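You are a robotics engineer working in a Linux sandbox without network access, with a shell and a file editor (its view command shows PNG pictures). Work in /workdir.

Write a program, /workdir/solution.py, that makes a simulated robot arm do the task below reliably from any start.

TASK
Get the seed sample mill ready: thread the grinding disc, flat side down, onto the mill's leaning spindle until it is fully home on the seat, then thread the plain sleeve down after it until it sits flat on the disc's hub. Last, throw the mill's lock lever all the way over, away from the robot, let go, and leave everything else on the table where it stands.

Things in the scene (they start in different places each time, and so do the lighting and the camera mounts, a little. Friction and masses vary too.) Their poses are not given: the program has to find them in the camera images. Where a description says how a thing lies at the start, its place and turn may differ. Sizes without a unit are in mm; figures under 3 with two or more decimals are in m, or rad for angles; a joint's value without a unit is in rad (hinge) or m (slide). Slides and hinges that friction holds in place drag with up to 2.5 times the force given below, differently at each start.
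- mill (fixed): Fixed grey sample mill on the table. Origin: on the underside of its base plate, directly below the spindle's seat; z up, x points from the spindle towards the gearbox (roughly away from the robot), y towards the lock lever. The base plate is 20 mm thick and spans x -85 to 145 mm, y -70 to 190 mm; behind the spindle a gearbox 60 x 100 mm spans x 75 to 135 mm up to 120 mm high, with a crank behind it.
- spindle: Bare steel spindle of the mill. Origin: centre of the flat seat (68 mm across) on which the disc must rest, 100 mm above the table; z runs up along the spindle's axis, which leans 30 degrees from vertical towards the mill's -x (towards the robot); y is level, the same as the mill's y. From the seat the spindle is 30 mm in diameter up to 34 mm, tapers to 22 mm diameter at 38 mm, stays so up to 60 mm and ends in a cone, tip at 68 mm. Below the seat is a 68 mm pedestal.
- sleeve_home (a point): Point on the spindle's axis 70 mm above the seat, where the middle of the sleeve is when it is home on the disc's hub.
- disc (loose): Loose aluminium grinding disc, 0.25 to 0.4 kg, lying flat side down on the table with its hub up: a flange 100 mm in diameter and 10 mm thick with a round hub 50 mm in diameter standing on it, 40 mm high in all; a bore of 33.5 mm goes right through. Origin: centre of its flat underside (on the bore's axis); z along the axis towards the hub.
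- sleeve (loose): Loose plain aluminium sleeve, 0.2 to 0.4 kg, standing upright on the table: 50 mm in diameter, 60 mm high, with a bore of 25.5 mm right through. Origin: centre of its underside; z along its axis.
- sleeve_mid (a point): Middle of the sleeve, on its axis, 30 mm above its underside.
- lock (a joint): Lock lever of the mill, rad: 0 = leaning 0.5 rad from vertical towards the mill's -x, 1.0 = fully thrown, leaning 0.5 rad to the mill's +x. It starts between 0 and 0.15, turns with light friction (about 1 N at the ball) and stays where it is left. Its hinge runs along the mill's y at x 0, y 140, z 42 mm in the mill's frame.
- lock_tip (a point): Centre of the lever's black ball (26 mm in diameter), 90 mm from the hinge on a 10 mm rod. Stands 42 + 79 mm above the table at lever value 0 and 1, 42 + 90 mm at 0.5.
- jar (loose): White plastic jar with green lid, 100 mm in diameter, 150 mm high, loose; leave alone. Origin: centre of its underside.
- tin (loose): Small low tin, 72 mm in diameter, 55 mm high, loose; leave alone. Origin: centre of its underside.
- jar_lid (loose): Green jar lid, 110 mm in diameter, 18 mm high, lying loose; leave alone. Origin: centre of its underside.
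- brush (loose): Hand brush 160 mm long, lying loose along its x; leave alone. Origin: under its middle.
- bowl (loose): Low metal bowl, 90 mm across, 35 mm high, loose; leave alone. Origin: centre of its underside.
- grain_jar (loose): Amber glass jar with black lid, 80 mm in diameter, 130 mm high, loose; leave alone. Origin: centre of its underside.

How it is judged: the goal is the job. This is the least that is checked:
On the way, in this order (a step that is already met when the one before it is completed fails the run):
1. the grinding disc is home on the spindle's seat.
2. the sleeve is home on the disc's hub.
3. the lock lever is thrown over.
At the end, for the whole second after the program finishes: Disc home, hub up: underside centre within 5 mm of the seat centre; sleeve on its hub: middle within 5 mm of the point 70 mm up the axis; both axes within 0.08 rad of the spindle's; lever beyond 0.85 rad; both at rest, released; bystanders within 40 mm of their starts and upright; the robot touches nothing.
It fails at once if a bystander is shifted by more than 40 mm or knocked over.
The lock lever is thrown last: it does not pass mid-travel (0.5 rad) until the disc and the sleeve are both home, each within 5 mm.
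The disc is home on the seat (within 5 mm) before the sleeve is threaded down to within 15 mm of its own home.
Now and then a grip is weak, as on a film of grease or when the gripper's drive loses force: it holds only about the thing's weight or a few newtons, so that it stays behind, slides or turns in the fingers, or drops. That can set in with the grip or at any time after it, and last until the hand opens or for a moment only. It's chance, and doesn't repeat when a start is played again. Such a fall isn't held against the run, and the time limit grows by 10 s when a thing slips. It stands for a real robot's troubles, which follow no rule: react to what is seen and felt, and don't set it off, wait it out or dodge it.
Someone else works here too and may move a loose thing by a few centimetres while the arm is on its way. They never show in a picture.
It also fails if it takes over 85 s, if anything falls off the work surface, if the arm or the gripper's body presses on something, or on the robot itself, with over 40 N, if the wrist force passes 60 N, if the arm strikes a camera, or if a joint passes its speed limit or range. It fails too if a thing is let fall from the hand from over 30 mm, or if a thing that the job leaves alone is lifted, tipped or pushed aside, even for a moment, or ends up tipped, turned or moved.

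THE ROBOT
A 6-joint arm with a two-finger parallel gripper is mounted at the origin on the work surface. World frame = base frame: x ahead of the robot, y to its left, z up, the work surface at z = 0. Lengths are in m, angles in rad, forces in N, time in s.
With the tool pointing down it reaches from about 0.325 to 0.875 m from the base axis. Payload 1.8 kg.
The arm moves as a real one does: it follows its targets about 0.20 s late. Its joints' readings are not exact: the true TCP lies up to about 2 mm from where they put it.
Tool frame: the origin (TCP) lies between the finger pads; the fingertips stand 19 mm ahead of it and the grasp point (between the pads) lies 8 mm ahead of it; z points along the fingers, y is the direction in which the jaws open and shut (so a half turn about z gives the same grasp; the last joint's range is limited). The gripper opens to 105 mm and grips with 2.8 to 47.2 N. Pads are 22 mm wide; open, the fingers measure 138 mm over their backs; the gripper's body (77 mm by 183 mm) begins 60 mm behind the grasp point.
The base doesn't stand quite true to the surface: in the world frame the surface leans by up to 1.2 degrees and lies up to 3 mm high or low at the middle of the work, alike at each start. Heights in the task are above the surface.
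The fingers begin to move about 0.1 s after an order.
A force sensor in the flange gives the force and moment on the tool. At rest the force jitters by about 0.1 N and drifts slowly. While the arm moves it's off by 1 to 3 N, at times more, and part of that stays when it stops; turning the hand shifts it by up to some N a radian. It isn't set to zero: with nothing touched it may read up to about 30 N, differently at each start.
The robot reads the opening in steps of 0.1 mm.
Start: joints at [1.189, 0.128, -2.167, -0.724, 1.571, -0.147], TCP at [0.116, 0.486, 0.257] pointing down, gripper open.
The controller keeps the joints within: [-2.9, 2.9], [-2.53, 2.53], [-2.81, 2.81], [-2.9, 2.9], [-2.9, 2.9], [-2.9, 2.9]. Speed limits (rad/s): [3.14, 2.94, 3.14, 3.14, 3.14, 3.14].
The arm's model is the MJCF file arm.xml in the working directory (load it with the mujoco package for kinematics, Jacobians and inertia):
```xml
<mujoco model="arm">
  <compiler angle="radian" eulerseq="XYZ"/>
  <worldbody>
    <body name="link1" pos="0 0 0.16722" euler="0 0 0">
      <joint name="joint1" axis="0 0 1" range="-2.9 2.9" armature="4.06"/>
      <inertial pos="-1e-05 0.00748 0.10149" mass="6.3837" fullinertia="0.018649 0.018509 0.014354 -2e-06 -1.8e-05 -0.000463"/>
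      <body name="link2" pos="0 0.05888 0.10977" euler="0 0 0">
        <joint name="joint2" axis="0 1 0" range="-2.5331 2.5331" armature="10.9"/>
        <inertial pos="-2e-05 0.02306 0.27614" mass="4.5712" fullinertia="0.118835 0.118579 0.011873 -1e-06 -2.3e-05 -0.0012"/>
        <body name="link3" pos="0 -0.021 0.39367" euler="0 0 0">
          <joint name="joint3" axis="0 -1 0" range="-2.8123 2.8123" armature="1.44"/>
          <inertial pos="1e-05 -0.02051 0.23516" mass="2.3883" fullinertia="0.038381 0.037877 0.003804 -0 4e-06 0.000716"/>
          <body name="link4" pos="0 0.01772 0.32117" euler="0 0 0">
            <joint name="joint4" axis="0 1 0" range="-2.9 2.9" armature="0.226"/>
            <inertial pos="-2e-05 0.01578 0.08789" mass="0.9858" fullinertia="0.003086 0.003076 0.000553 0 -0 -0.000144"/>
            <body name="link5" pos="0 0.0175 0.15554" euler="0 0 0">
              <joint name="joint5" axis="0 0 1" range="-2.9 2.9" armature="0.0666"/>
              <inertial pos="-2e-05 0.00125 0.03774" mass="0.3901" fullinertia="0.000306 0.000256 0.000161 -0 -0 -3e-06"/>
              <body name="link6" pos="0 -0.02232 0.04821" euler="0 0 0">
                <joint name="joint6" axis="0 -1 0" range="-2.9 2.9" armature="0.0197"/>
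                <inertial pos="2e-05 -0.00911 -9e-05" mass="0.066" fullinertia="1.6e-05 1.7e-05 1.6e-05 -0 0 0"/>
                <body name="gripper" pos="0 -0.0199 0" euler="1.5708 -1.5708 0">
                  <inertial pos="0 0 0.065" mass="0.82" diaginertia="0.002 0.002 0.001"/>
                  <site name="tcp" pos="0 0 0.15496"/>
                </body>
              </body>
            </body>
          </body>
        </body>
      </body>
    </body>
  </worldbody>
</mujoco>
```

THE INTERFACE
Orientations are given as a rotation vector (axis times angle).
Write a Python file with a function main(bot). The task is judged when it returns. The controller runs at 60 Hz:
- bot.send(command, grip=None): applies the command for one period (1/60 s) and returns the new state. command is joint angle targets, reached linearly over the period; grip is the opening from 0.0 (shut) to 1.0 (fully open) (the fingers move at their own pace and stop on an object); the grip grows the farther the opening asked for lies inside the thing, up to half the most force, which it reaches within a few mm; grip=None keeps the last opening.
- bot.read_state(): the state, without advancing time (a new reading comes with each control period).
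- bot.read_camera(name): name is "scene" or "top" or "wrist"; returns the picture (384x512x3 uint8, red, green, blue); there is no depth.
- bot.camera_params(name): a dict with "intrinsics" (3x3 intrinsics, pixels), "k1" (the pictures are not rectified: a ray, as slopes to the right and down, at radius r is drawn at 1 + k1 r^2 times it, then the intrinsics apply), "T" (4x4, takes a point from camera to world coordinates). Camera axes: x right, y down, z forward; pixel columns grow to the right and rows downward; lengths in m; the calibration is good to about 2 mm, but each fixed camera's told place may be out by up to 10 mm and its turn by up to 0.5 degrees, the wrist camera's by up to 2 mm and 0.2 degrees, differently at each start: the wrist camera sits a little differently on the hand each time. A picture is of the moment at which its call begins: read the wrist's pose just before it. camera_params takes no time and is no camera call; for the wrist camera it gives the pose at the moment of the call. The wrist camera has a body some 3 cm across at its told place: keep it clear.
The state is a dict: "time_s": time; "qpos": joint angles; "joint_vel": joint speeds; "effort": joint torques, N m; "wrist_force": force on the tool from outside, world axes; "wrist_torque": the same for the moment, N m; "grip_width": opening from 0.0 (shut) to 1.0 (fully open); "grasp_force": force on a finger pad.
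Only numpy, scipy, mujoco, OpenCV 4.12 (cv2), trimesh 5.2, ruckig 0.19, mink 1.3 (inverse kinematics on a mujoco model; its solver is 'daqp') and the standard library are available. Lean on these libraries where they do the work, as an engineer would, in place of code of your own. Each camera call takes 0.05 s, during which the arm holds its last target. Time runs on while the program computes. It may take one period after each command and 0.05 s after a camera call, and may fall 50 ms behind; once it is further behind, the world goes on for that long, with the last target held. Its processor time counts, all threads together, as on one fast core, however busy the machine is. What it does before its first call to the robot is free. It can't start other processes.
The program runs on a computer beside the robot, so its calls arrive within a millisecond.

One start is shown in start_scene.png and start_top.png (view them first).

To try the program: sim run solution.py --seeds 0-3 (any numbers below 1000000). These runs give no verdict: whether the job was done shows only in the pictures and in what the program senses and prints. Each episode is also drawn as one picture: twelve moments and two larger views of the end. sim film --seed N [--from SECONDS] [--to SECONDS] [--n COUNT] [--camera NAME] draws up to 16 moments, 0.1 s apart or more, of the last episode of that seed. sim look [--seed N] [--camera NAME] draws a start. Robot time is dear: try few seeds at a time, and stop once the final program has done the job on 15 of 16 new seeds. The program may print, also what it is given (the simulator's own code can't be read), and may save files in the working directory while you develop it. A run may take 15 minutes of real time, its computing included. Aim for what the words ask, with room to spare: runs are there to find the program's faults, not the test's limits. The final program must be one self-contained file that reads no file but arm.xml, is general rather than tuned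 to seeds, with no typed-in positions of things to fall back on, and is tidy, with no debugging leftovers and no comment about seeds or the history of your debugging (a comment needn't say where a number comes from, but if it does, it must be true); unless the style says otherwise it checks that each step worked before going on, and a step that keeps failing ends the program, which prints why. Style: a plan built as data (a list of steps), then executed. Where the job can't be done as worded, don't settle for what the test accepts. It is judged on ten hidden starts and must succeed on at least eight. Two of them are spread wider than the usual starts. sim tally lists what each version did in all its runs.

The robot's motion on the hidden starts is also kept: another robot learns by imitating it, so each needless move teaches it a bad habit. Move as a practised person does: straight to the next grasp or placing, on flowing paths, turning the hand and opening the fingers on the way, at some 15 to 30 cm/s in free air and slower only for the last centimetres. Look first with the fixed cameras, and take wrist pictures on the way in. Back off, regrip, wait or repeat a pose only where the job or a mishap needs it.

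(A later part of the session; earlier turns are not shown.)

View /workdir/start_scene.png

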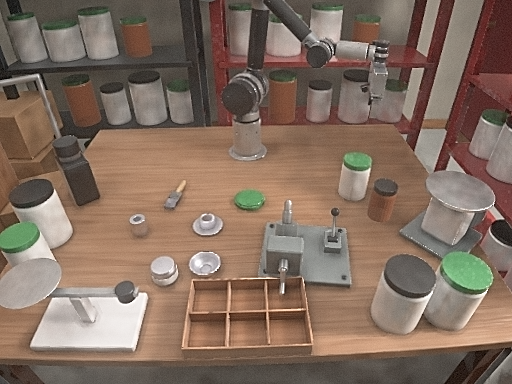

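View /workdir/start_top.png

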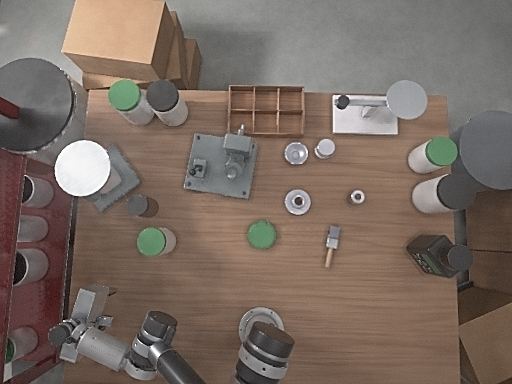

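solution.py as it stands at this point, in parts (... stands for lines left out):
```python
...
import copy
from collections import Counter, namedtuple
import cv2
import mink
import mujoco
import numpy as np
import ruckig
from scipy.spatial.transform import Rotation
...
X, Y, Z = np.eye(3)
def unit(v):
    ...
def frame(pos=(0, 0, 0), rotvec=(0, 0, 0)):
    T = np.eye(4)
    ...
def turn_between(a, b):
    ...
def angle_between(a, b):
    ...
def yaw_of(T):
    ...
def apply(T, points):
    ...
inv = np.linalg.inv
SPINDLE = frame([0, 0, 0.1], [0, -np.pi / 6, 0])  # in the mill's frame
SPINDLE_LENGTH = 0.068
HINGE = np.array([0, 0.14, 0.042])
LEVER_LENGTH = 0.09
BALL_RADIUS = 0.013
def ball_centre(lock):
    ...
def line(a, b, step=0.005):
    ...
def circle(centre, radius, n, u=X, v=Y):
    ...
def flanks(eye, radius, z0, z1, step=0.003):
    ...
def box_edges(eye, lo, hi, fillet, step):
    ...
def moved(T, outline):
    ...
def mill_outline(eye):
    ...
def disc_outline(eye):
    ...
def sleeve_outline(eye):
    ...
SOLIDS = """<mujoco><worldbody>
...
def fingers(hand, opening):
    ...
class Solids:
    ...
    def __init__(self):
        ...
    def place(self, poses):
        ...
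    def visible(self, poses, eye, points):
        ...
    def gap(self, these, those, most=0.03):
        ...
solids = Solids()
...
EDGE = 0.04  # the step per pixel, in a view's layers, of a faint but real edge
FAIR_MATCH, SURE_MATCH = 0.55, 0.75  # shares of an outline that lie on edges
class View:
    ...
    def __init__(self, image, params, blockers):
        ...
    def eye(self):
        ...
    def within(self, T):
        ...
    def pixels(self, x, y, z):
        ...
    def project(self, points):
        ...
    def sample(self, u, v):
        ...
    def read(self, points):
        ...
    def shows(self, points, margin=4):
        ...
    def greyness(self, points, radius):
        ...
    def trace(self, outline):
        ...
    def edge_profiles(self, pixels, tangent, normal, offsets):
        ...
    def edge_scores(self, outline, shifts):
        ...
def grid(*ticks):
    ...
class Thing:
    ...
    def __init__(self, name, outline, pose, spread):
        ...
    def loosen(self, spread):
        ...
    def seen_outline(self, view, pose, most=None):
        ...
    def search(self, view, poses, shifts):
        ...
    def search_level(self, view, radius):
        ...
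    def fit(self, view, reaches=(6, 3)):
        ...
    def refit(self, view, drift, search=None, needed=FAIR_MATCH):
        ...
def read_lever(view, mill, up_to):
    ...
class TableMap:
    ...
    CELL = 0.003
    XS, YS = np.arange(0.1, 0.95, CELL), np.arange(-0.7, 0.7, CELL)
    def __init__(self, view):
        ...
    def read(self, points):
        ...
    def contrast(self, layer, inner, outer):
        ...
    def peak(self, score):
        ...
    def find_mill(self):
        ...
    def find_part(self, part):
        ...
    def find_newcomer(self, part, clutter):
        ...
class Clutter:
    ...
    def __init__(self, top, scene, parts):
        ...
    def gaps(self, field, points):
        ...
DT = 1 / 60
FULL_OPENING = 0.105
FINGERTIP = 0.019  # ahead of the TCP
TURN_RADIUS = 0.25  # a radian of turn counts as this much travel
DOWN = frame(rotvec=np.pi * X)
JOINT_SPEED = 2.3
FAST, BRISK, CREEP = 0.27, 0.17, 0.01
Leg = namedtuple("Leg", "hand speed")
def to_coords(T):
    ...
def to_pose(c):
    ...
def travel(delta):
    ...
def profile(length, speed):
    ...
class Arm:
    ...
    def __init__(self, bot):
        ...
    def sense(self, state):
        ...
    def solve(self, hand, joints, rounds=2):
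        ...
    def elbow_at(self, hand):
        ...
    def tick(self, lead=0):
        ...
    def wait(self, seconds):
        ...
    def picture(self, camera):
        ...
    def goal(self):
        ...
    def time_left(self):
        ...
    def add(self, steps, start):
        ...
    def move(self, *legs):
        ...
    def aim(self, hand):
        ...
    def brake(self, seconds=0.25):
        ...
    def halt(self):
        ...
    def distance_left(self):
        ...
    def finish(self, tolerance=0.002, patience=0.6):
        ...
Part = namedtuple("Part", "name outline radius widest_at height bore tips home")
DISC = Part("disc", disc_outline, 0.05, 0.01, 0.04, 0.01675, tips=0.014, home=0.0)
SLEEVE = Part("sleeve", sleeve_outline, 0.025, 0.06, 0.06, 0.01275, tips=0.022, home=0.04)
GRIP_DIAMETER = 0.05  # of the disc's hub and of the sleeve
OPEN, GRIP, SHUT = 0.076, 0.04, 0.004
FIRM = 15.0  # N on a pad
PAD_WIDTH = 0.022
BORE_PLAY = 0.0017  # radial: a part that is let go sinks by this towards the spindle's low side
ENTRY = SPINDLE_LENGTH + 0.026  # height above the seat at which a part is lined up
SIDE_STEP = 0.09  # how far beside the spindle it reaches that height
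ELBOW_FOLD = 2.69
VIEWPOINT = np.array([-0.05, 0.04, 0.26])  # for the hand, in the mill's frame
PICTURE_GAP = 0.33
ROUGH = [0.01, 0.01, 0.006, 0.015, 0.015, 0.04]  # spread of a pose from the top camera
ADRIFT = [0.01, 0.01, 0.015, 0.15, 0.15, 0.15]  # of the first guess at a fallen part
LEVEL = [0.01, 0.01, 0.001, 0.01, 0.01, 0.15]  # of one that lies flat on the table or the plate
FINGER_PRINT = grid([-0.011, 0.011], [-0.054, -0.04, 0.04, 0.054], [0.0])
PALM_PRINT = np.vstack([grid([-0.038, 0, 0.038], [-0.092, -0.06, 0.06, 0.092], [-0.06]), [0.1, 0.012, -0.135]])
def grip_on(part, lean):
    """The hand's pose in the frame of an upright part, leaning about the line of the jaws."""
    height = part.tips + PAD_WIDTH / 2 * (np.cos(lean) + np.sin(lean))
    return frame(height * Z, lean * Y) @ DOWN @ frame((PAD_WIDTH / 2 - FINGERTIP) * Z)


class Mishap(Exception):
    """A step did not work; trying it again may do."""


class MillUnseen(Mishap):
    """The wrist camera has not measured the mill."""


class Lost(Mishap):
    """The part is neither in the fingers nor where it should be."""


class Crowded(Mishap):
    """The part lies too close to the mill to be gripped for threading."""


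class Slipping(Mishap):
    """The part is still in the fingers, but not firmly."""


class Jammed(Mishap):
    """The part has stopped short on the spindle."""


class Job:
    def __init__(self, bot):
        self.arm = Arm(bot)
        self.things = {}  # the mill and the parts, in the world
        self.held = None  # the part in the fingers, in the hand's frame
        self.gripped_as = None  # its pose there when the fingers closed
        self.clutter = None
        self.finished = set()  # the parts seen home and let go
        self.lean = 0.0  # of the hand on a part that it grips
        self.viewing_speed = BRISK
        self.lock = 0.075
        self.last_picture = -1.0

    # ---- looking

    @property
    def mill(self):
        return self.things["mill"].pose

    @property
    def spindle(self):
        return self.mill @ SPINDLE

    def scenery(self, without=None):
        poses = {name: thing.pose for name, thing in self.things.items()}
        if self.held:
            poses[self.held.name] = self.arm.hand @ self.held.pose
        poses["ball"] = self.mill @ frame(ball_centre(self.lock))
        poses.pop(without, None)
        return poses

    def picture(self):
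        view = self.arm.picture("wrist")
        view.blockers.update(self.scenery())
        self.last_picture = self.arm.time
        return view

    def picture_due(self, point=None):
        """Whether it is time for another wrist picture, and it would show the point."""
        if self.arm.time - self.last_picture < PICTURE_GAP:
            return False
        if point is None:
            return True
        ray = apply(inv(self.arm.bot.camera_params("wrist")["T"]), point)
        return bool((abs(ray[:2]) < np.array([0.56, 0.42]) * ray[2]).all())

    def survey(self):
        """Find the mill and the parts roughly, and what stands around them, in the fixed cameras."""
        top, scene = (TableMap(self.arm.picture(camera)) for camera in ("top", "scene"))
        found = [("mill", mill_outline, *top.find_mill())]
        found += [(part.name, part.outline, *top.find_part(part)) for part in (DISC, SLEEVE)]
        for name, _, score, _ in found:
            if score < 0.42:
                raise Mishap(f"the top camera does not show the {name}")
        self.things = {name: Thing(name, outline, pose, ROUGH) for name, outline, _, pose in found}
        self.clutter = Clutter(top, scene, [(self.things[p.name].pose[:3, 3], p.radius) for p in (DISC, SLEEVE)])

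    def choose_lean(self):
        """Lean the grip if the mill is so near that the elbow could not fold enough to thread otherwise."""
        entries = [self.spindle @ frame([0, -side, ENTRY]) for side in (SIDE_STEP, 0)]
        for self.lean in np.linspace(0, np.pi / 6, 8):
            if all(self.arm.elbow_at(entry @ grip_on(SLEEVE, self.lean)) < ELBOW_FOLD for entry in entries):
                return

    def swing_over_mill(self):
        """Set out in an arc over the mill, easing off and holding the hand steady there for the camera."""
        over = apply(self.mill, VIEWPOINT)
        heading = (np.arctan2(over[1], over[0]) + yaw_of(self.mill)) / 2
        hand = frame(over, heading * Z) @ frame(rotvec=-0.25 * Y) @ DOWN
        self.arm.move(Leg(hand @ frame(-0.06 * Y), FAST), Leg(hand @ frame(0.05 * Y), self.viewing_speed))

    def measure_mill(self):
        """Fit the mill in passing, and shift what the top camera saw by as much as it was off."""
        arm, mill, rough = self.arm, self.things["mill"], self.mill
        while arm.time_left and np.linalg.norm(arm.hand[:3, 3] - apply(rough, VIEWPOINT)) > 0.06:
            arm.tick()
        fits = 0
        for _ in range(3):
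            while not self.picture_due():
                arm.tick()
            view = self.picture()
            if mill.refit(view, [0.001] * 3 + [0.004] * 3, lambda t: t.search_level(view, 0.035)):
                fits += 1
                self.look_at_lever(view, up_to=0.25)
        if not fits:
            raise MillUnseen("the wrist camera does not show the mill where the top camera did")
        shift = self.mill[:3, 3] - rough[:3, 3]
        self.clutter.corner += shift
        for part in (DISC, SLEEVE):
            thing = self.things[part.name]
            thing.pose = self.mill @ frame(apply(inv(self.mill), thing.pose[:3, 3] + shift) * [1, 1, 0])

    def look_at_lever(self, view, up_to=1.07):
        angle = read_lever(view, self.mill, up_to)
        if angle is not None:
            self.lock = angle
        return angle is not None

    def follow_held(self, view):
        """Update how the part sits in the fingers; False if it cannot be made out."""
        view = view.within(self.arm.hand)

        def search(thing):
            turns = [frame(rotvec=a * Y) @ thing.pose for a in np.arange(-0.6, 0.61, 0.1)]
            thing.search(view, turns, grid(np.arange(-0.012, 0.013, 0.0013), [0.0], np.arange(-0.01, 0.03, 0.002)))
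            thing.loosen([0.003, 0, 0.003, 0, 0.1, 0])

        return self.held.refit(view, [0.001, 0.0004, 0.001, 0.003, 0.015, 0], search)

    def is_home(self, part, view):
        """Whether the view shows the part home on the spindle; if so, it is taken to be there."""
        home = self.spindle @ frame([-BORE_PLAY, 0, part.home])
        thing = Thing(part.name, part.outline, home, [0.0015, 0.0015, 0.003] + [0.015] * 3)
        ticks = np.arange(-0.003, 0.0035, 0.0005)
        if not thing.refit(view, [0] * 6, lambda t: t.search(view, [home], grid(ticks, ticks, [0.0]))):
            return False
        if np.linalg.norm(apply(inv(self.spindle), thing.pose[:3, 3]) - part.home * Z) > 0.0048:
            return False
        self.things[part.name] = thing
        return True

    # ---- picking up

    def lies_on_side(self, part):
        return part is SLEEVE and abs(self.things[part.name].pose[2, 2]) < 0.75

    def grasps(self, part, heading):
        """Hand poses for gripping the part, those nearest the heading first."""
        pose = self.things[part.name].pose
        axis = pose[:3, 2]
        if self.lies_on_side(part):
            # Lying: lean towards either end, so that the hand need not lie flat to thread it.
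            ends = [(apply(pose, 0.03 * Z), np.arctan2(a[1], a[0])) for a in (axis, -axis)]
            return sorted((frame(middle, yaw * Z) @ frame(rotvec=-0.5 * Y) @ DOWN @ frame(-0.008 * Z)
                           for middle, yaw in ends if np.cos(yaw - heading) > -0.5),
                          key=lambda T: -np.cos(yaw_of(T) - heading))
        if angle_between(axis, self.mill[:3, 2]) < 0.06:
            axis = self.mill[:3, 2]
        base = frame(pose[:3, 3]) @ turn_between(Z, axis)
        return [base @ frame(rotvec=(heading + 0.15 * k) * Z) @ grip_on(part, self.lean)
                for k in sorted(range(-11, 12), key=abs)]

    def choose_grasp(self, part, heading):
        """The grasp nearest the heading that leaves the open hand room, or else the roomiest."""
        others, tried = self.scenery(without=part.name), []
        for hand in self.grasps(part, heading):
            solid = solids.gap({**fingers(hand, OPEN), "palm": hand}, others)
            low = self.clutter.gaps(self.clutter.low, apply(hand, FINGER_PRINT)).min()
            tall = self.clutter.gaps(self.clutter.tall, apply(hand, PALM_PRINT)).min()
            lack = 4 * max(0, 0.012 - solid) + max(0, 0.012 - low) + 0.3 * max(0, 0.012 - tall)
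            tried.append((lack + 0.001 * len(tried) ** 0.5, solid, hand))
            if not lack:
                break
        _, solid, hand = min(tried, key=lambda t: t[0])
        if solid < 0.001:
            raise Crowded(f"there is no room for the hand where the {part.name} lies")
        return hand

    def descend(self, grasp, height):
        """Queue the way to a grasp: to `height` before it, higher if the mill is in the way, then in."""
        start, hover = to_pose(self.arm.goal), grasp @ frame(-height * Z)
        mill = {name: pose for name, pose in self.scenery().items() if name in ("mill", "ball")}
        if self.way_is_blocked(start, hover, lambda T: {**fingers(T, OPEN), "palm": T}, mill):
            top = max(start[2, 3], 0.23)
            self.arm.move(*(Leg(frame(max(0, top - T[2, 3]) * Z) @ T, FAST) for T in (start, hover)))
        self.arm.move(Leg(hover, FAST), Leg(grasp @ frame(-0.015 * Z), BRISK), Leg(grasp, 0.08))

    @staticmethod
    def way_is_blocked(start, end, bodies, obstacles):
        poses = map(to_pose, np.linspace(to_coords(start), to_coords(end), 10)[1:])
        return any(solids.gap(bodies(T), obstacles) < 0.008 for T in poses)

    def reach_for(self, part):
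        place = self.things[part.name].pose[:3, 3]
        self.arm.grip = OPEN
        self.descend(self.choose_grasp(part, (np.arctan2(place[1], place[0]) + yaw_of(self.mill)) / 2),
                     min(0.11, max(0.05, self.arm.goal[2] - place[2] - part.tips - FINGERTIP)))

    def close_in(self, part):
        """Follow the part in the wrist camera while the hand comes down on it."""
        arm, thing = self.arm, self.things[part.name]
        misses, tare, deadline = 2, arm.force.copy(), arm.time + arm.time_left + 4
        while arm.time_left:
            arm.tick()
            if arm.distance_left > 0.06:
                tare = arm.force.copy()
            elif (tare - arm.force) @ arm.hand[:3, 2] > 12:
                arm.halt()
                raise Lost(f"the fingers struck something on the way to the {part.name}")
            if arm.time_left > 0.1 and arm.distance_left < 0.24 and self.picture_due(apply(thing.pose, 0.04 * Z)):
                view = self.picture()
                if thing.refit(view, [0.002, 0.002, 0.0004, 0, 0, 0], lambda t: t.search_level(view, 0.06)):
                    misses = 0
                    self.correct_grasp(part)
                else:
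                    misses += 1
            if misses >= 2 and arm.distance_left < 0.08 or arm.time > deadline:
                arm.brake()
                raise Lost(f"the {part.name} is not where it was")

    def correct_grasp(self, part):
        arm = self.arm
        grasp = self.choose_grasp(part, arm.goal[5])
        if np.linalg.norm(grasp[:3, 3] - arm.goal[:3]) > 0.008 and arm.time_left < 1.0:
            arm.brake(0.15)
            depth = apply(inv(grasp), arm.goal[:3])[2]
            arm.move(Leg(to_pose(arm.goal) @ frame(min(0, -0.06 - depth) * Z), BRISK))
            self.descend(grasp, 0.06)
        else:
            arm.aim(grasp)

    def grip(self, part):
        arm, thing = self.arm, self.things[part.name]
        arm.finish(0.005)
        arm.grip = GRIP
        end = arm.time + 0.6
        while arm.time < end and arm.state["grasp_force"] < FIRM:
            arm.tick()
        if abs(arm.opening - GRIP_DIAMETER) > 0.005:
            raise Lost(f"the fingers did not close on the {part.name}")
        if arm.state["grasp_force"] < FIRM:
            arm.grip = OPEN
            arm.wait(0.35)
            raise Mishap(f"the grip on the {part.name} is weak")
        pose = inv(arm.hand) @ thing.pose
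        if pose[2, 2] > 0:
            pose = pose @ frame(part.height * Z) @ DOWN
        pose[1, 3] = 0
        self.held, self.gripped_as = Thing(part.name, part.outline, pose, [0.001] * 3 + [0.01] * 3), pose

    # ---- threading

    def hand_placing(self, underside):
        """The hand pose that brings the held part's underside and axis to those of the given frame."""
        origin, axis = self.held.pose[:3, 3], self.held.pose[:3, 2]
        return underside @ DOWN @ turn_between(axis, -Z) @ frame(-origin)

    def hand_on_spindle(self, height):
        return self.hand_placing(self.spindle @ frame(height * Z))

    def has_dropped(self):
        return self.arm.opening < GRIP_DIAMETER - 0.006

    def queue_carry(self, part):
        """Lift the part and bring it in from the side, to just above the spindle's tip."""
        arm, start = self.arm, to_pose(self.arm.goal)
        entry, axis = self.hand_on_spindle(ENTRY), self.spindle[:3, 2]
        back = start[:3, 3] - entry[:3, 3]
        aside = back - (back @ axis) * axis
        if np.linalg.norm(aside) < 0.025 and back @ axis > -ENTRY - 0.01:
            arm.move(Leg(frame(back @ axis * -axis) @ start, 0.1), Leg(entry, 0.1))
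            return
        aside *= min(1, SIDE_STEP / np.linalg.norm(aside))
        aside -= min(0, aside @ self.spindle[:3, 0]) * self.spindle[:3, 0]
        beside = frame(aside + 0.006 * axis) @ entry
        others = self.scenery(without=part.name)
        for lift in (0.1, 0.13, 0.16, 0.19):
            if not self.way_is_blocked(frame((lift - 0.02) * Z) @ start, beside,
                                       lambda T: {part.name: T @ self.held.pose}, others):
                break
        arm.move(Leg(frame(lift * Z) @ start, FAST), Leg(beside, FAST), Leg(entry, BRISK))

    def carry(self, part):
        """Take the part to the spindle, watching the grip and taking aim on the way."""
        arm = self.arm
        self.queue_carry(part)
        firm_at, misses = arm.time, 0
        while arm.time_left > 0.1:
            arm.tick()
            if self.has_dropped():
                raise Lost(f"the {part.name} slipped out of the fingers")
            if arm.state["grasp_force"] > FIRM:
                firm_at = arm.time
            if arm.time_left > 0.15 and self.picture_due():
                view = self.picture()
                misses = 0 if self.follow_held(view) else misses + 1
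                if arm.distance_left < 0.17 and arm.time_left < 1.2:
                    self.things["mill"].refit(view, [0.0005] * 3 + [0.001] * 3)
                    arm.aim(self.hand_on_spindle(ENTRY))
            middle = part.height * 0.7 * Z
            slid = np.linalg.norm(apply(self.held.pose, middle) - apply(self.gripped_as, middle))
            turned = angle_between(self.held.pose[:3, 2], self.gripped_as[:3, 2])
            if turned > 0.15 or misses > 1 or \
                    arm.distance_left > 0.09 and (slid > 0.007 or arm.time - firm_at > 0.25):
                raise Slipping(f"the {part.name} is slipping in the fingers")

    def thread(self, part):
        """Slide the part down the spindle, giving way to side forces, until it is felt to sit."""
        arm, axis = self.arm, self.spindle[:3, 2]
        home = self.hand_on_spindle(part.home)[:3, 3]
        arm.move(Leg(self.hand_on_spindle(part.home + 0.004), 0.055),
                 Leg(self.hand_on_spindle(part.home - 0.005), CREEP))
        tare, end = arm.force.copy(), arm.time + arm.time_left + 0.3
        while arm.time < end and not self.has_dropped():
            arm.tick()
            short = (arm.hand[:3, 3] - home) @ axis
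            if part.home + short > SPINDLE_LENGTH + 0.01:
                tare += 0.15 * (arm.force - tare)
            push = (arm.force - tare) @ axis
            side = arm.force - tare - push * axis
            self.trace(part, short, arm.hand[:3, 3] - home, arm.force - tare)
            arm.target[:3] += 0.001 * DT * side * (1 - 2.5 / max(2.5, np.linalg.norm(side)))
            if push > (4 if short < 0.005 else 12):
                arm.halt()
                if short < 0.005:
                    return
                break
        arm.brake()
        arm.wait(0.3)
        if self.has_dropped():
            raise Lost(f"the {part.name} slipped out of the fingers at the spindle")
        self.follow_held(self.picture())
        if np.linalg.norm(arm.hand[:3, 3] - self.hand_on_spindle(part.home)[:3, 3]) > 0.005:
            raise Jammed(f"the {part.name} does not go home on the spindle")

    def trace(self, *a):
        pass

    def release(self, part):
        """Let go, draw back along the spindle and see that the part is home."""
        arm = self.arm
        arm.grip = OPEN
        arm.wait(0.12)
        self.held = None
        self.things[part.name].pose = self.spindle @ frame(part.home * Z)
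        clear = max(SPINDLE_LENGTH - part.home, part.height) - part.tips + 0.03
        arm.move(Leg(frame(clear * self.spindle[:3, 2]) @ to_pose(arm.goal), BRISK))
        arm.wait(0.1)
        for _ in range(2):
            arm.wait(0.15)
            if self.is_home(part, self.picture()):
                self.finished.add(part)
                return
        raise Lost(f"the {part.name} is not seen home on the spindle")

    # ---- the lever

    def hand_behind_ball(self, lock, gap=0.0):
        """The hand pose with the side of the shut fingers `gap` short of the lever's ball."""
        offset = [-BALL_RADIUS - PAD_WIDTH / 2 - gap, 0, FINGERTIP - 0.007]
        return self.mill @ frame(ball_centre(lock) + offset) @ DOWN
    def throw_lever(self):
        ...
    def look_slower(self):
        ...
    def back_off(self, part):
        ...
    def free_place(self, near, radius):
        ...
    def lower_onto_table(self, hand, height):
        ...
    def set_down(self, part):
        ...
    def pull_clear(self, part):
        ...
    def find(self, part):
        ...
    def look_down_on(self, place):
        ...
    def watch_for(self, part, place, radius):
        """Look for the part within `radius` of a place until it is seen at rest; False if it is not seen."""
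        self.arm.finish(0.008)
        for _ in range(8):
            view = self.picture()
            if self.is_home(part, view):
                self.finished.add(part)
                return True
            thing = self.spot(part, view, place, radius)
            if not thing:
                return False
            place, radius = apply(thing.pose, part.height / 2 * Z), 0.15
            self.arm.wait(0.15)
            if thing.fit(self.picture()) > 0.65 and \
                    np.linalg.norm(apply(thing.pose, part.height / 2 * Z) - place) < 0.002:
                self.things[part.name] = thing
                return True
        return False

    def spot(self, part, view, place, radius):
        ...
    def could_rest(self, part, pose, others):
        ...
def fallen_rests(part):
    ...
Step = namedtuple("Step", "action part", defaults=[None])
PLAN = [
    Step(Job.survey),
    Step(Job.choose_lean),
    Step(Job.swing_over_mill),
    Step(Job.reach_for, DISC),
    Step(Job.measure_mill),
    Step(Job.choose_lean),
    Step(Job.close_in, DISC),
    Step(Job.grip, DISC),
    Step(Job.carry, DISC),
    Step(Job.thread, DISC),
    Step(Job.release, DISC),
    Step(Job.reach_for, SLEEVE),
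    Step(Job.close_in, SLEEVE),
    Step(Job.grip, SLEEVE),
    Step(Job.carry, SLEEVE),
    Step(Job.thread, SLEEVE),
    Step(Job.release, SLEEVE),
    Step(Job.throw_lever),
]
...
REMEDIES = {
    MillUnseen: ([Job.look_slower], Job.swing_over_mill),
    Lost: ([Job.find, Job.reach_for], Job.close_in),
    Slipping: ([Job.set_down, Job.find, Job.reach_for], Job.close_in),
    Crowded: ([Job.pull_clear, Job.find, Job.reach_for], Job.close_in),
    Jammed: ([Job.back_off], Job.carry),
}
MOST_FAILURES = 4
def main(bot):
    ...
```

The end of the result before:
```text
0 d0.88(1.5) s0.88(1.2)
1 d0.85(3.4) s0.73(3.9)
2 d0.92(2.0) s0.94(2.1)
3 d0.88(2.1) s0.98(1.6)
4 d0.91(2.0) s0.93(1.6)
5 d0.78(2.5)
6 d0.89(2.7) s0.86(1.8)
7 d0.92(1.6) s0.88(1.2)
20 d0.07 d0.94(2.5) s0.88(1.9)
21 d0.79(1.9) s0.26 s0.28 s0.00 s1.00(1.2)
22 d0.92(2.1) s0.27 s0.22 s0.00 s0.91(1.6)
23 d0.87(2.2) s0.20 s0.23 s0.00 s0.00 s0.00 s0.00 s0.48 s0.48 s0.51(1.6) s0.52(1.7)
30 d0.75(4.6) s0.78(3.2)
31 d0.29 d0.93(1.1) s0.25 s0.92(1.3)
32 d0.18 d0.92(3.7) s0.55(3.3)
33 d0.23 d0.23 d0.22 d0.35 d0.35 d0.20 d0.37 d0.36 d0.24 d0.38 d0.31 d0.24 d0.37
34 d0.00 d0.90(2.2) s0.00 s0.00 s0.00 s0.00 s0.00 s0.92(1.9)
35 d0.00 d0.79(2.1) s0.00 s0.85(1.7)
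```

```bash
cd /workdir; python - <<'E'
s=open('p3.py').read()
a=s.index("    def is_home(");b=s.index("    # ---- picking up")
s=s[:a]+'''    def seen_home(self, part, view, home, needed):
        """Whether the view shows the part let go on the spindle at `home`; if so, it is finished with."""
        sunk = frame(-BORE_PLAY * self.spindle[:3, 0]) @ home
        thing = Thing(part.name, part.outline, sunk, [0.002] * 3 + [0.015] * 3)
        ticks = np.arange(-0.003, 0.0035, 0.0005)
        if thing.refit(view, [0] * 6, lambda t: t.search(view, [sunk], grid(ticks, ticks, [0.0])), needed) \\
                and np.linalg.norm(thing.pose[:3, 3] - sunk[:3, 3]) < 0.004:
            self.things[part.name] = thing
            self.finished.add(part)
        return part in self.finished

'''+s[b:]
a=s.index("    def release(");b=s.index("    # ---- the lever")
s=s[:a]+'''    def release(self, part):
        """Let go, draw back along the spindle and see that the part stays where it was felt to sit."""
        arm = self.arm
        home = self.things[part.name].pose = arm.hand @ self.held.pose
        self.held = None
        arm.grip = OPEN
        arm.wait(0.12)
        clear = max(SPINDLE_LENGTH - part.home, part.height) - part.tips + 0.03
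        arm.move(Leg(frame(clear * self.spindle[:3, 2]) @ to_pose(arm.goal), BRISK))
        for _ in range(2):
            arm.wait(0.15)
            if self.seen_home(part, self.picture(), home, 0.45):
                return
        raise Lost(f"the {part.name} is not seen home on the spindle")

'''+s[b:]
s=s.replace('''            if self.is_home(part, view):
                self.finished.add(part)
                return True''','''            if self.seen_home(part, view, self.spindle @ frame(part.home * Z), 0.62):
                return True''')
s=s.replace('''            self.trace(part, short, arm.hand[:3, 3] - home, arm.force - tare)
''','').replace('''    def trace(self, *a):
        pass

''','')
open('p3.py','w').write(s)
E
cat p1.py p2.py p3.py > solution.py; awk 'length>118' solution.py; sed -n '/^# ---------------------------------------------------------------- the job/,$p' solution.py
```

```text
# ---------------------------------------------------------------- the job

# Lengths along a part's axis count from its underside. `tips`: where the fingertips come to;
# `home`: where the underside comes to on the spindle, from the seat.
Part = namedtuple("Part", "name outline radius widest_at height bore tips home")
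DISC = Part("disc", disc_outline, 0.05, 0.01, 0.04, 0.01675, tips=0.014, home=0.0)
SLEEVE = Part("sleeve", sleeve_outline, 0.025, 0.06, 0.06, 0.01275, tips=0.022, home=0.04)

GRIP_DIAMETER = 0.05  # of the disc's hub and of the sleeve
OPEN, GRIP, SHUT = 0.076, 0.04, 0.004
FIRM = 15.0  # N on a pad
PAD_WIDTH = 0.022
BORE_PLAY = 0.0017  # radial: a part that is let go sinks by this towards the spindle's low side
ENTRY = SPINDLE_LENGTH + 0.026  # height above the seat at which a part is lined up
SIDE_STEP = 0.09  # how far beside the spindle it reaches that height
ELBOW_FOLD = 2.69
VIEWPOINT = np.array([-0.05, 0.04, 0.26])  # for the hand, in the mill's frame
PICTURE_GAP = 0.33
ROUGH = [0.01, 0.01, 0.006, 0.015, 0.015, 0.04]  # spread of a pose from the top camera
ADRIFT = [0.01, 0.01, 0.015, 0.15, 0.15, 0.15]  # of the first guess at a fallen part
LEVEL = [0.01, 0.01, 0.001, 0.01, 0.01, 0.15]  # of one that lies flat on the table or the plate
FINGER_PRINT = grid([-0.011, 0.011], [-0.054, -0.04, 0.04, 0.054], [0.0])
PALM_PRINT = np.vstack([grid([-0.038, 0, 0.038], [-0.092, -0.06, 0.06, 0.092], [-0.06]), [0.1, 0.012, -0.135]])


def grip_on(part, lean):
    """The hand's pose in the frame of an upright part, leaning about the line of the jaws."""
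    height = part.tips + PAD_WIDTH / 2 * (np.cos(lean) + np.sin(lean))
    return frame(height * Z, lean * Y) @ DOWN @ frame((PAD_WIDTH / 2 - FINGERTIP) * Z)


class Mishap(Exception):
    """A step did not work; trying it again may do."""


class MillUnseen(Mishap):
    """The wrist camera has not measured the mill."""


class Lost(Mishap):
    """The part is neither in the fingers nor where it should be."""


class Crowded(Mishap):
    """The part lies too close to the mill to be gripped for threading."""


class Slipping(Mishap):
    """The part is still in the fingers, but not firmly."""


class Jammed(Mishap):
    """The part has stopped short on the spindle."""


class Job:
    def __init__(self, bot):
        self.arm = Arm(bot)
        self.things = {}  # the mill and the parts, in the world
        self.held = None  # the part in the fingers, in the hand's frame
        self.gripped_as = None  # its pose there when the fingers closed
        self.clutter = None
        self.finished = set()  # the parts seen home and let go
        self.lean = 0.0  # of the hand on a part that it grips
        self.viewing_speed = BRISK
        self.lock = 0.075
        self.last_picture = -1.0

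    # ---- looking

    @property
    def mill(self):
        return self.things["mill"].pose

    @property
    def spindle(self):
        return self.mill @ SPINDLE

    def scenery(self, without=None):
        poses = {name: thing.pose for name, thing in self.things.items()}
        if self.held:
            poses[self.held.name] = self.arm.hand @ self.held.pose
        poses["ball"] = self.mill @ frame(ball_centre(self.lock))
        poses.pop(without, None)
        return poses

    def picture(self):
        view = self.arm.picture("wrist")
        view.blockers.update(self.scenery())
        self.last_picture = self.arm.time
        return view

    def picture_due(self, point=None):
        """Whether it is time for another wrist picture, and it would show the point."""
        if self.arm.time - self.last_picture < PICTURE_GAP:
            return False
        if point is None:
            return True
        ray = apply(inv(self.arm.bot.camera_params("wrist")["T"]), point)
        return bool((abs(ray[:2]) < np.array([0.56, 0.42]) * ray[2]).all())

    def survey(self):
        """Find the mill and the parts roughly, and what stands around them, in the fixed cameras."""
        top, scene = (TableMap(self.arm.picture(camera)) for camera in ("top", "scene"))
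        found = [("mill", mill_outline, *top.find_mill())]
        found += [(part.name, part.outline, *top.find_part(part)) for part in (DISC, SLEEVE)]
        for name, _, score, _ in found:
            if score < 0.42:
                raise Mishap(f"the top camera does not show the {name}")
        self.things = {name: Thing(name, outline, pose, ROUGH) for name, outline, _, pose in found}
        self.clutter = Clutter(top, scene, [(self.things[p.name].pose[:3, 3], p.radius) for p in (DISC, SLEEVE)])

    def choose_lean(self):
        """Lean the grip if the mill is so near that the elbow could not fold enough to thread otherwise."""
        entries = [self.spindle @ frame([0, -side, ENTRY]) for side in (SIDE_STEP, 0)]
        for self.lean in np.linspace(0, np.pi / 6, 8):
            if all(self.arm.elbow_at(entry @ grip_on(SLEEVE, self.lean)) < ELBOW_FOLD for entry in entries):
                return

    def swing_over_mill(self):
        """Set out in an arc over the mill, easing off and holding the hand steady there for the camera."""
        over = apply(self.mill, VIEWPOINT)
        heading = (np.arctan2(over[1], over[0]) + yaw_of(self.mill)) / 2
        hand = frame(over, heading * Z) @ frame(rotvec=-0.25 * Y) @ DOWN
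        self.arm.move(Leg(hand @ frame(-0.06 * Y), FAST), Leg(hand @ frame(0.05 * Y), self.viewing_speed))

    def measure_mill(self):
        """Fit the mill in passing, and shift what the top camera saw by as much as it was off."""
        arm, mill, rough = self.arm, self.things["mill"], self.mill
        while arm.time_left and np.linalg.norm(arm.hand[:3, 3] - apply(rough, VIEWPOINT)) > 0.06:
            arm.tick()
        fits = 0
        for _ in range(3):
            while not self.picture_due():
                arm.tick()
            view = self.picture()
            if mill.refit(view, [0.001] * 3 + [0.004] * 3, lambda t: t.search_level(view, 0.035)):
                fits += 1
                self.look_at_lever(view, up_to=0.25)
        if not fits:
            raise MillUnseen("the wrist camera does not show the mill where the top camera did")
        shift = self.mill[:3, 3] - rough[:3, 3]
        self.clutter.corner += shift
        for part in (DISC, SLEEVE):
            thing = self.things[part.name]
            thing.pose = self.mill @ frame(apply(inv(self.mill), thing.pose[:3, 3] + shift) * [1, 1, 0])

    def look_at_lever(self, view, up_to=1.07):
        angle = read_lever(view, self.mill, up_to)
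        if angle is not None:
            self.lock = angle
        return angle is not None

    def follow_held(self, view):
        """Update how the part sits in the fingers; False if it cannot be made out."""
        view = view.within(self.arm.hand)

        def search(thing):
            turns = [frame(rotvec=a * Y) @ thing.pose for a in np.arange(-0.6, 0.61, 0.1)]
            thing.search(view, turns, grid(np.arange(-0.012, 0.013, 0.0013), [0.0], np.arange(-0.01, 0.03, 0.002)))
            thing.loosen([0.003, 0, 0.003, 0, 0.1, 0])

        return self.held.refit(view, [0.001, 0.0004, 0.001, 0.003, 0.015, 0], search)

    def seen_home(self, part, view, home, needed):
        """Whether the view shows the part let go on the spindle at `home`; if so, it is finished with."""
        sunk = frame(-BORE_PLAY * self.spindle[:3, 0]) @ home
        thing = Thing(part.name, part.outline, sunk, [0.002] * 3 + [0.015] * 3)
        ticks = np.arange(-0.003, 0.0035, 0.0005)
        if thing.refit(view, [0] * 6, lambda t: t.search(view, [sunk], grid(ticks, ticks, [0.0])), needed) \
                and np.linalg.norm(thing.pose[:3, 3] - sunk[:3, 3]) < 0.004:
            self.things[part.name] = thing
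            self.finished.add(part)
        return part in self.finished

    # ---- picking up

    def lies_on_side(self, part):
        return part is SLEEVE and abs(self.things[part.name].pose[2, 2]) < 0.75

    def grasps(self, part, heading):
        """Hand poses for gripping the part, those nearest the heading first."""
        pose = self.things[part.name].pose
        axis = pose[:3, 2]
        if self.lies_on_side(part):
            # Lying: lean towards either end, so that the hand need not lie flat to thread it.
            ends = [(apply(pose, 0.03 * Z), np.arctan2(a[1], a[0])) for a in (axis, -axis)]
            return sorted((frame(middle, yaw * Z) @ frame(rotvec=-0.5 * Y) @ DOWN @ frame(-0.008 * Z)
                           for middle, yaw in ends if np.cos(yaw - heading) > -0.5),
                          key=lambda T: -np.cos(yaw_of(T) - heading))
        if angle_between(axis, self.mill[:3, 2]) < 0.06:
            axis = self.mill[:3, 2]
        base = frame(pose[:3, 3]) @ turn_between(Z, axis)
        return [base @ frame(rotvec=(heading + 0.15 * k) * Z) @ grip_on(part, self.lean)
                for k in sorted(range(-11, 12), key=abs)]

    def choose_grasp(self, part, heading):
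        """The grasp nearest the heading that leaves the open hand room, or else the roomiest."""
        others, tried = self.scenery(without=part.name), []
        for hand in self.grasps(part, heading):
            solid = solids.gap({**fingers(hand, OPEN), "palm": hand}, others)
            low = self.clutter.gaps(self.clutter.low, apply(hand, FINGER_PRINT)).min()
            tall = self.clutter.gaps(self.clutter.tall, apply(hand, PALM_PRINT)).min()
            lack = 4 * max(0, 0.012 - solid) + max(0, 0.012 - low) + 0.3 * max(0, 0.012 - tall)
            tried.append((lack + 0.001 * len(tried) ** 0.5, solid, hand))
            if not lack:
                break
        _, solid, hand = min(tried, key=lambda t: t[0])
        if solid < 0.001:
            raise Crowded(f"there is no room for the hand where the {part.name} lies")
        return hand

    def descend(self, grasp, height):
        """Queue the way to a grasp: to `height` before it, higher if the mill is in the way, then in."""
        start, hover = to_pose(self.arm.goal), grasp @ frame(-height * Z)
        mill = {name: pose for name, pose in self.scenery().items() if name in ("mill", "ball")}
        if self.way_is_blocked(start, hover, lambda T: {**fingers(T, OPEN), "palm": T}, mill):
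            top = max(start[2, 3], 0.23)
            self.arm.move(*(Leg(frame(max(0, top - T[2, 3]) * Z) @ T, FAST) for T in (start, hover)))
        self.arm.move(Leg(hover, FAST), Leg(grasp @ frame(-0.015 * Z), BRISK), Leg(grasp, 0.08))

    @staticmethod
    def way_is_blocked(start, end, bodies, obstacles):
        poses = map(to_pose, np.linspace(to_coords(start), to_coords(end), 10)[1:])
        return any(solids.gap(bodies(T), obstacles) < 0.008 for T in poses)

    def reach_for(self, part):
        place = self.things[part.name].pose[:3, 3]
        self.arm.grip = OPEN
        self.descend(self.choose_grasp(part, (np.arctan2(place[1], place[0]) + yaw_of(self.mill)) / 2),
                     min(0.11, max(0.05, self.arm.goal[2] - place[2] - part.tips - FINGERTIP)))

    def close_in(self, part):
        """Follow the part in the wrist camera while the hand comes down on it."""
        arm, thing = self.arm, self.things[part.name]
        misses, tare, deadline = 2, arm.force.copy(), arm.time + arm.time_left + 4
        while arm.time_left:
            arm.tick()
            if arm.distance_left > 0.06:
                tare = arm.force.copy()
            elif (tare - arm.force) @ arm.hand[:3, 2] > 12:
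                arm.halt()
                raise Lost(f"the fingers struck something on the way to the {part.name}")
            if arm.time_left > 0.1 and arm.distance_left < 0.24 and self.picture_due(apply(thing.pose, 0.04 * Z)):
                view = self.picture()
                if thing.refit(view, [0.002, 0.002, 0.0004, 0, 0, 0], lambda t: t.search_level(view, 0.06)):
                    misses = 0
                    self.correct_grasp(part)
                else:
                    misses += 1
            if misses >= 2 and arm.distance_left < 0.08 or arm.time > deadline:
                arm.brake()
                raise Lost(f"the {part.name} is not where it was")

    def correct_grasp(self, part):
        arm = self.arm
        grasp = self.choose_grasp(part, arm.goal[5])
        if np.linalg.norm(grasp[:3, 3] - arm.goal[:3]) > 0.008 and arm.time_left < 1.0:
            arm.brake(0.15)
            depth = apply(inv(grasp), arm.goal[:3])[2]
            arm.move(Leg(to_pose(arm.goal) @ frame(min(0, -0.06 - depth) * Z), BRISK))
            self.descend(grasp, 0.06)
        else:
            arm.aim(grasp)

    def grip(self, part):
        arm, thing = self.arm, self.things[part.name]
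        arm.finish(0.005)
        arm.grip = GRIP
        end = arm.time + 0.6
        while arm.time < end and arm.state["grasp_force"] < FIRM:
            arm.tick()
        if abs(arm.opening - GRIP_DIAMETER) > 0.005:
            raise Lost(f"the fingers did not close on the {part.name}")
        if arm.state["grasp_force"] < FIRM:
            arm.grip = OPEN
            arm.wait(0.35)
            raise Mishap(f"the grip on the {part.name} is weak")
        pose = inv(arm.hand) @ thing.pose
        if pose[2, 2] > 0:
            pose = pose @ frame(part.height * Z) @ DOWN
        pose[1, 3] = 0
        self.held, self.gripped_as = Thing(part.name, part.outline, pose, [0.001] * 3 + [0.01] * 3), pose

    # ---- threading

    def hand_placing(self, underside):
        """The hand pose that brings the held part's underside and axis to those of the given frame."""
        origin, axis = self.held.pose[:3, 3], self.held.pose[:3, 2]
        return underside @ DOWN @ turn_between(axis, -Z) @ frame(-origin)

    def hand_on_spindle(self, height):
        return self.hand_placing(self.spindle @ frame(height * Z))

    def has_dropped(self):
        return self.arm.opening < GRIP_DIAMETER - 0.006

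    def queue_carry(self, part):
        """Lift the part and bring it in from the side, to just above the spindle's tip."""
        arm, start = self.arm, to_pose(self.arm.goal)
        entry, axis = self.hand_on_spindle(ENTRY), self.spindle[:3, 2]
        back = start[:3, 3] - entry[:3, 3]
        aside = back - (back @ axis) * axis
        if np.linalg.norm(aside) < 0.025 and back @ axis > -ENTRY - 0.01:
            arm.move(Leg(frame(back @ axis * -axis) @ start, 0.1), Leg(entry, 0.1))
            return
        aside *= min(1, SIDE_STEP / np.linalg.norm(aside))
        aside -= min(0, aside @ self.spindle[:3, 0]) * self.spindle[:3, 0]
        beside = frame(aside + 0.006 * axis) @ entry
        others = self.scenery(without=part.name)
        for lift in (0.1, 0.13, 0.16, 0.19):
            if not self.way_is_blocked(frame((lift - 0.02) * Z) @ start, beside,
                                       lambda T: {part.name: T @ self.held.pose}, others):
                break
        arm.move(Leg(frame(lift * Z) @ start, FAST), Leg(beside, FAST), Leg(entry, BRISK))
< truncated lines 316-338 >
...ance_left > 0.09 and (slid > 0.007 or arm.time - firm_at > 0.25):
                raise Slipping(f"the {part.name} is slipping in the fingers")

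    def thread(self, part):
        """Slide the part down the spindle, giving way to side forces, until it is felt to sit."""
        arm, axis = self.arm, self.spindle[:3, 2]
        home = self.hand_on_spindle(part.home)[:3, 3]
        arm.move(Leg(self.hand_on_spindle(part.home + 0.004), 0.055),
                 Leg(self.hand_on_spindle(part.home - 0.005), CREEP))
        tare, end = arm.force.copy(), arm.time + arm.time_left + 0.3
        while arm.time < end and not self.has_dropped():
            arm.tick()
            short = (arm.hand[:3, 3] - home) @ axis
            if part.home + short > SPINDLE_LENGTH + 0.01:
                tare += 0.15 * (arm.force - tare)
            push = (arm.force - tare) @ axis
            side = arm.force - tare - push * axis
            arm.target[:3] += 0.001 * DT * side * (1 - 2.5 / max(2.5, np.linalg.norm(side)))
            if push > (4 if short < 0.005 else 12):
                arm.halt()
                if short < 0.005:
                    return
                break
        arm.brake()
        arm.wait(0.3)
        if self.has_dropped():
            raise Lost(f"the {part.name} slipped out of the fingers at the spindle")
        self.follow_held(self.picture())
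        if np.linalg.norm(arm.hand[:3, 3] - self.hand_on_spindle(part.home)[:3, 3]) > 0.005:
            raise Jammed(f"the {part.name} does not go home on the spindle")

    def release(self, part):
        """Let go, draw back along the spindle and see that the part stays where it was felt to sit."""
        arm = self.arm
        home = self.things[part.name].pose = arm.hand @ self.held.pose
        self.held = None
        arm.grip = OPEN
        arm.wait(0.12)
        clear = max(SPINDLE_LENGTH - part.home, part.height) - part.tips + 0.03
        arm.move(Leg(frame(clear * self.spindle[:3, 2]) @ to_pose(arm.goal), BRISK))
        for _ in range(2):
            arm.wait(0.15)
            if self.seen_home(part, self.picture(), home, 0.45):
                return
        raise Lost(f"the {part.name} is not seen home on the spindle")

    # ---- the lever

    def hand_behind_ball(self, lock, gap=0.0):
        """The hand pose with the side of the shut fingers `gap` short of the lever's ball."""
        offset = [-BALL_RADIUS - PAD_WIDTH / 2 - gap, 0, FINGERTIP - 0.007]
        return self.mill @ frame(ball_centre(lock) + offset) @ DOWN

    def throw_lever(self):
        """Push the ball over with the shut fingers until the lever's stop is felt, and lift away."""
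        arm, forward = self.arm, self.mill[:3, 0]
        start, stop = self.hand_behind_ball(self.lock, 0.011), self.hand_behind_ball(1.0)
        arm.move(Leg(frame(0.045 * Z) @ start, 0.2), Leg(start, 0.12))
        if self.lock < 0.4:
            arm.move(Leg(self.hand_behind_ball(0.5), 0.12))
        arm.move(Leg(self.hand_behind_ball(1.0, 0.003), 0.12), Leg(self.hand_behind_ball(1.0, -0.006), CREEP))
        tare = arm.force.copy()
        while arm.time_left:
            arm.tick()
            ahead, aside, down = apply(inv(stop), arm.hand[:3, 3])
            if abs(aside) < 0.1:
                arm.grip = SHUT
            if down < -0.025 or abs(aside) > 0.02:
                tare = arm.force.copy()
            elif (tare - arm.force) @ forward > (6 if ahead > -0.006 else 15) or (arm.force - tare)[2] > 15:
                arm.halt()
        arm.move(Leg(frame(0.06 * Z - 0.035 * forward) @ to_pose(arm.goal), BRISK))
        arm.finish(0.01)
        if not self.look_at_lever(self.picture()) or self.lock < 0.94:
            raise Mishap("the lever is not seen fully thrown")

    # ---- remedies

    def look_slower(self):
        self.arm.brake(0.4)
        self.viewing_speed /= 2

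    def back_off(self, part):
        """Draw a jammed part back off the spindle, and see again how it sits and where the mill is."""
        arm, axis = self.arm, self.spindle[:3, 2]
        rise = (self.hand_on_spindle(ENTRY)[:3, 3] - arm.goal[:3]) @ axis
        arm.move(Leg(frame(rise * axis) @ to_pose(arm.goal), 0.08))
        arm.finish()
        view = self.picture()
        self.follow_held(view)
        self.things["mill"].refit(view, [0.002] * 3 + [0.002] * 3)

    def free_place(self, near, radius):
        """The spot of table nearest to a point that is bare for `radius` around."""
        ticks = np.arange(-0.3, 0.3, 0.01)
        places = apply(self.mill, apply(inv(self.mill), near) * [1, 1, 0] + grid(ticks, ticks, [0.0]))
        room = self.clutter.gaps(self.clutter.low, places)
        for thing in self.things.values():
            if not self.held or thing.name != self.held.name:
                room = np.minimum(room, np.linalg.norm(places - thing.pose[:3, 3], axis=1) - 0.03)
        cost = np.linalg.norm((places - near)[:, :2], axis=1) + 20 * np.maximum(0, radius - room)
        return places[np.argmin(cost + (abs(np.linalg.norm(places, axis=1) - 0.53) > 0.13))]

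    def lower_onto_table(self, hand, height):
        """Move over to a pose at the table, come down on it by feel, and let go."""
        arm = self.arm
        arm.move(Leg(frame(height * Z) @ hand, BRISK), Leg(frame(0.008 * Z) @ hand, BRISK),
                 Leg(frame(-0.006 * Z) @ hand, 0.025))
        tare = arm.force.copy()
        while arm.time_left and not self.has_dropped():
            arm.tick()
            if arm.distance_left > 0.04:
                tare = arm.force.copy()
            elif (arm.force - tare)[2] > 6:
                arm.halt()
        arm.brake()
        arm.grip = max(OPEN, arm.opening + 0.02)
        arm.wait(0.2)

    def set_down(self, part):
        """Put a slipping part on the table nearby, to be gripped afresh."""
        arm = self.arm
        arm.brake()
        arm.wait(0.25)
        if self.has_dropped():
            return
        self.follow_held(self.picture())
        pose = to_pose(arm.goal) @ self.held.pose
        heading = arm.goal[5] * Z
        if part is DISC or angle_between(self.held.pose[:3, 2], -Z) < 0.8:
            place = self.free_place(pose[:3, 3], part.radius + 0.025)
            hand = self.hand_placing(frame(place, heading))
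        else:
            place = self.free_place(pose[:3, 3], 0.1)
            hand = self.hand_placing(frame(place + part.radius * Z, heading) @ frame(0.03 * X, -np.pi / 2 * Y))
        travels = np.linalg.norm((place - pose[:3, 3])[:2]) > 0.02
        self.lower_onto_table(hand, max(pose[2, 3] - place[2], 0.08 if travels else 0.01))

    def pull_clear(self, part):
        """Take a lying sleeve by its end faces and lay it down where the fingers fit round it."""
        arm, pose = self.arm, self.things[part.name].pose
        middle, across = apply(pose, 0.03 * Z), np.cross(pose[:3, 2], Z)
        hands = [frame(middle, np.arctan2(a[1], a[0]) * Z) @ frame(rotvec=lean * Y) @ DOWN @ frame(-0.012 * Z)
                 for lean in (0, -0.25, 0.25, -0.5, 0.5) for a in (across, -across) if unit(a) @ unit(middle) > -0.5]
        others = self.scenery(without=part.name)
        hand = next((T for T in hands if solids.gap({**fingers(T, 0.085), "palm": T}, others) > 0.006), None)
        if hand is None or not self.lies_on_side(part):
            raise Lost(f"the hand cannot get at the {part.name}")
        arm.brake()
        arm.grip = 0.085
        self.descend(hand, 0.08)
        arm.finish()
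        arm.grip = GRIP
        arm.wait(0.4)
        self.held = Thing(part.name, part.outline, inv(hand) @ pose, ADRIFT)
        arm.move(Leg(frame(0.05 * Z) @ hand, BRISK))
        self.lower_onto_table(frame(self.free_place(middle, 0.1) + part.radius * Z - middle) @ hand, 0.05)

    def find(self, part):
        """Open the hand and look for the part: just below, then from higher up, then with the top camera."""
        arm, last = self.arm, self.scenery()[part.name]
        self.held = None
        self.things[part.name].pose = last
        arm.brake()
        arm.grip = max(arm.grip, OPEN)
        near_spindle = np.linalg.norm(apply(inv(self.spindle), arm.goal[:3])[:2]) < 0.05
        rise = 0.07 * self.spindle[:3, 2] if near_spindle else max(0, 0.13 - arm.goal[2]) * Z
        arm.move(Leg(frame(rise) @ to_pose(arm.goal), BRISK))
        if self.watch_for(part, last[:3, 3], 0.08):
            return
        self.look_down_on(last[:3, 3])
        if self.watch_for(part, last[:3, 3], 0.25):
            return
        place = TableMap(arm.picture("top")).find_newcomer(part, self.clutter)
        self.look_down_on(place)
        if not self.watch_for(part, place, 0.25):
            raise Lost(f"the {part.name} cannot be found lying in a way that the hand can take it")

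    def look_down_on(self, place):
        arm, heading = self.arm, np.arctan2(place[1], place[0])
        radius = np.clip(np.hypot(*place[:2]) - 0.06, 0.38, 0.65)
        arm.move(Leg(frame(max(0, 0.2 - arm.goal[2]) * Z) @ to_pose(arm.goal), FAST),
                 Leg(frame(rotvec=heading * Z) @ frame([radius, 0, 0.28], -0.2 * Y) @ DOWN, FAST))

    def watch_for(self, part, place, radius):
        """Look for the part within `radius` of a place until it is seen at rest; False if it is not seen."""
        self.arm.finish(0.008)
        for _ in range(8):
            view = self.picture()
            if self.seen_home(part, view, self.spindle @ frame(part.home * Z), 0.62):
                return True
            thing = self.spot(part, view, place, radius)
            if not thing:
                return False
            place, radius = apply(thing.pose, part.height / 2 * Z), 0.15
            self.arm.wait(0.15)
            if thing.fit(self.picture()) > 0.65 and \
                    np.linalg.norm(apply(thing.pose, part.height / 2 * Z) - place) < 0.002:
                self.things[part.name] = thing
                return True
        return False

    def spot(self, part, view, place, radius):
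        """The part within about `radius` of a place, however it has come to rest; None if not seen."""
        others = self.scenery(without=part.name)
        view.blockers.pop(part.name)
        ticks = np.arange(-radius, radius, view.eye[2] / 160)
        places = apply(inv(self.mill), place) * [1, 1, 0] + grid(ticks, ticks, [0.0])
        inset = [0.115, 0.13] - abs(places[:, :2] - [0.03, 0.06])
        on_plate = (inset.min(1) > -0.01) & (inset.max(1) > 0.045)  # its corners look like a lying sleeve
        places = apply(self.mill, places + 0.02 * on_plate[:, None] * Z)
        likely = (on_plate | (self.clutter.gaps(self.clutter.low, places) > 0.004)) & view.shows(places + 0.03 * Z)
        likely &= abs(np.linalg.norm(places, axis=1) - 0.57) < 0.25
        likely &= view.greyness(places + part.height * 0.7 * Z, 0.5 * part.radius) > 0.45
        places = places[likely]
        places = places[solids.visible(view.blockers, view.eye, places + 0.04 * Z)]
        tile = np.unique(np.floor(places / [0.08, 0.08, 1e3] + [0, 0, 0.5]), axis=0, return_inverse=True)[1].ravel()
        tiles = [places[tile == k] for k in np.unique(tile)]
        plays = grid(*[np.arange(-0.008, 0.009, 0.001)] * 2, [0.0]) @ self.spindle[:3, :3].T
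        on_spindle = [(self.spindle @ frame(h * Z), plays) for h in np.arange(part.home, 0.07, 0.008)]
        for rests, extra in (([frame()], on_spindle), (fallen_rests(part), [])):
            guesses, fits = [], []
            for pose, shifts in [(frame(t.mean(0)) @ r, t - t.mean(0)) for t in tiles for r in rests] + extra:
                thing = Thing(part.name, part.outline, pose, LEVEL if abs(pose[2, 2]) < 0.1 else ADRIFT)
                guesses.append((thing.search(view, [pose], shifts), thing))
            for _, thing in sorted(guesses, key=lambda g: -g[0])[:12]:
                quality = thing.fit(view, (6, 4, 3))
                if quality > SURE_MATCH and len(thing.seen_outline(view, thing.pose)) > 70 \
                        and self.could_rest(part, thing.pose, others):
                    fits.append((quality, thing))
            if fits:
                return max(fits, key=lambda f: f[0])[1]
        return None

    def could_rest(self, part, pose, others):
        height = apply(inv(self.mill) @ pose, part.height / 2 * Z)[2]
        off_spindle = np.linalg.norm(apply(inv(self.spindle), pose[:3, 3])[:2])
        return height > 0.012 and (off_spindle < 0.012 or solids.gap({part.name: pose}, others) > -0.004)


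def fallen_rests(part):
    """Poses, about a place on the table, of the disc propped up on something or the sleeve on its side."""
    if part is DISC:
        return [frame(0.05 * np.sin(tilt) * Z, turn * Z) @ frame(rotvec=tilt * Y)
                for tilt in (0.25, 0.55) for turn in np.arange(8) * np.pi / 4]
    return [frame(0.025 * Z, turn * Z) @ frame(-0.03 * X, np.pi / 2 * Y) for turn in np.arange(16) * np.pi / 16]


# ---------------------------------------------------------------- the plan

Step = namedtuple("Step", "action part", defaults=[None])

PLAN = [
    Step(Job.survey),
    Step(Job.choose_lean),
    Step(Job.swing_over_mill),
    Step(Job.reach_for, DISC),
    Step(Job.measure_mill),
    Step(Job.choose_lean),
    Step(Job.close_in, DISC),
    Step(Job.grip, DISC),
    Step(Job.carry, DISC),
    Step(Job.thread, DISC),
    Step(Job.release, DISC),
    Step(Job.reach_for, SLEEVE),
    Step(Job.close_in, SLEEVE),
    Step(Job.grip, SLEEVE),
    Step(Job.carry, SLEEVE),
    Step(Job.thread, SLEEVE),
    Step(Job.release, SLEEVE),
    Step(Job.throw_lever),
]

# After a mishap: what to do about it, and the action at which the plan is then taken up again.
REMEDIES = {
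    MillUnseen: ([Job.look_slower], Job.swing_over_mill),
    Lost: ([Job.find, Job.reach_for], Job.close_in),
    Slipping: ([Job.set_down, Job.find, Job.reach_for], Job.close_in),
    Crowded: ([Job.pull_clear, Job.find, Job.reach_for], Job.close_in),
    Jammed: ([Job.back_off], Job.carry),
}
MOST_FAILURES = 4


def main(bot):
    job, todo, failures = Job(bot), list(PLAN), Counter()
    while todo:
        step = todo.pop(0)
        if step.part in job.finished:
            continue
        try:
            step.action(job, *([step.part] if step.part else []))
        except Mishap as mishap:
            print(f"{job.arm.time:.1f} s, {step.action.__name__}: {mishap}")
            failures[step] += 1
            if failures[step] >= MOST_FAILURES:
                job.arm.brake()
                job.arm.finish()
                print(f"Giving up: this step has failed {MOST_FAILURES} times.")
                return
            if type(mishap) in REMEDIES:
                actions, resume = REMEDIES[type(mishap)]
                todo = [Step(action, step.part) for action in actions] + PLAN[PLAN.index(Step(resume, step.part)):]
            else:
                todo.insert(0, step)
    print(f"Done at {job.arm.time:.1f} s: disc and sleeve home, lever at {job.lock:.2f} rad.")
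```

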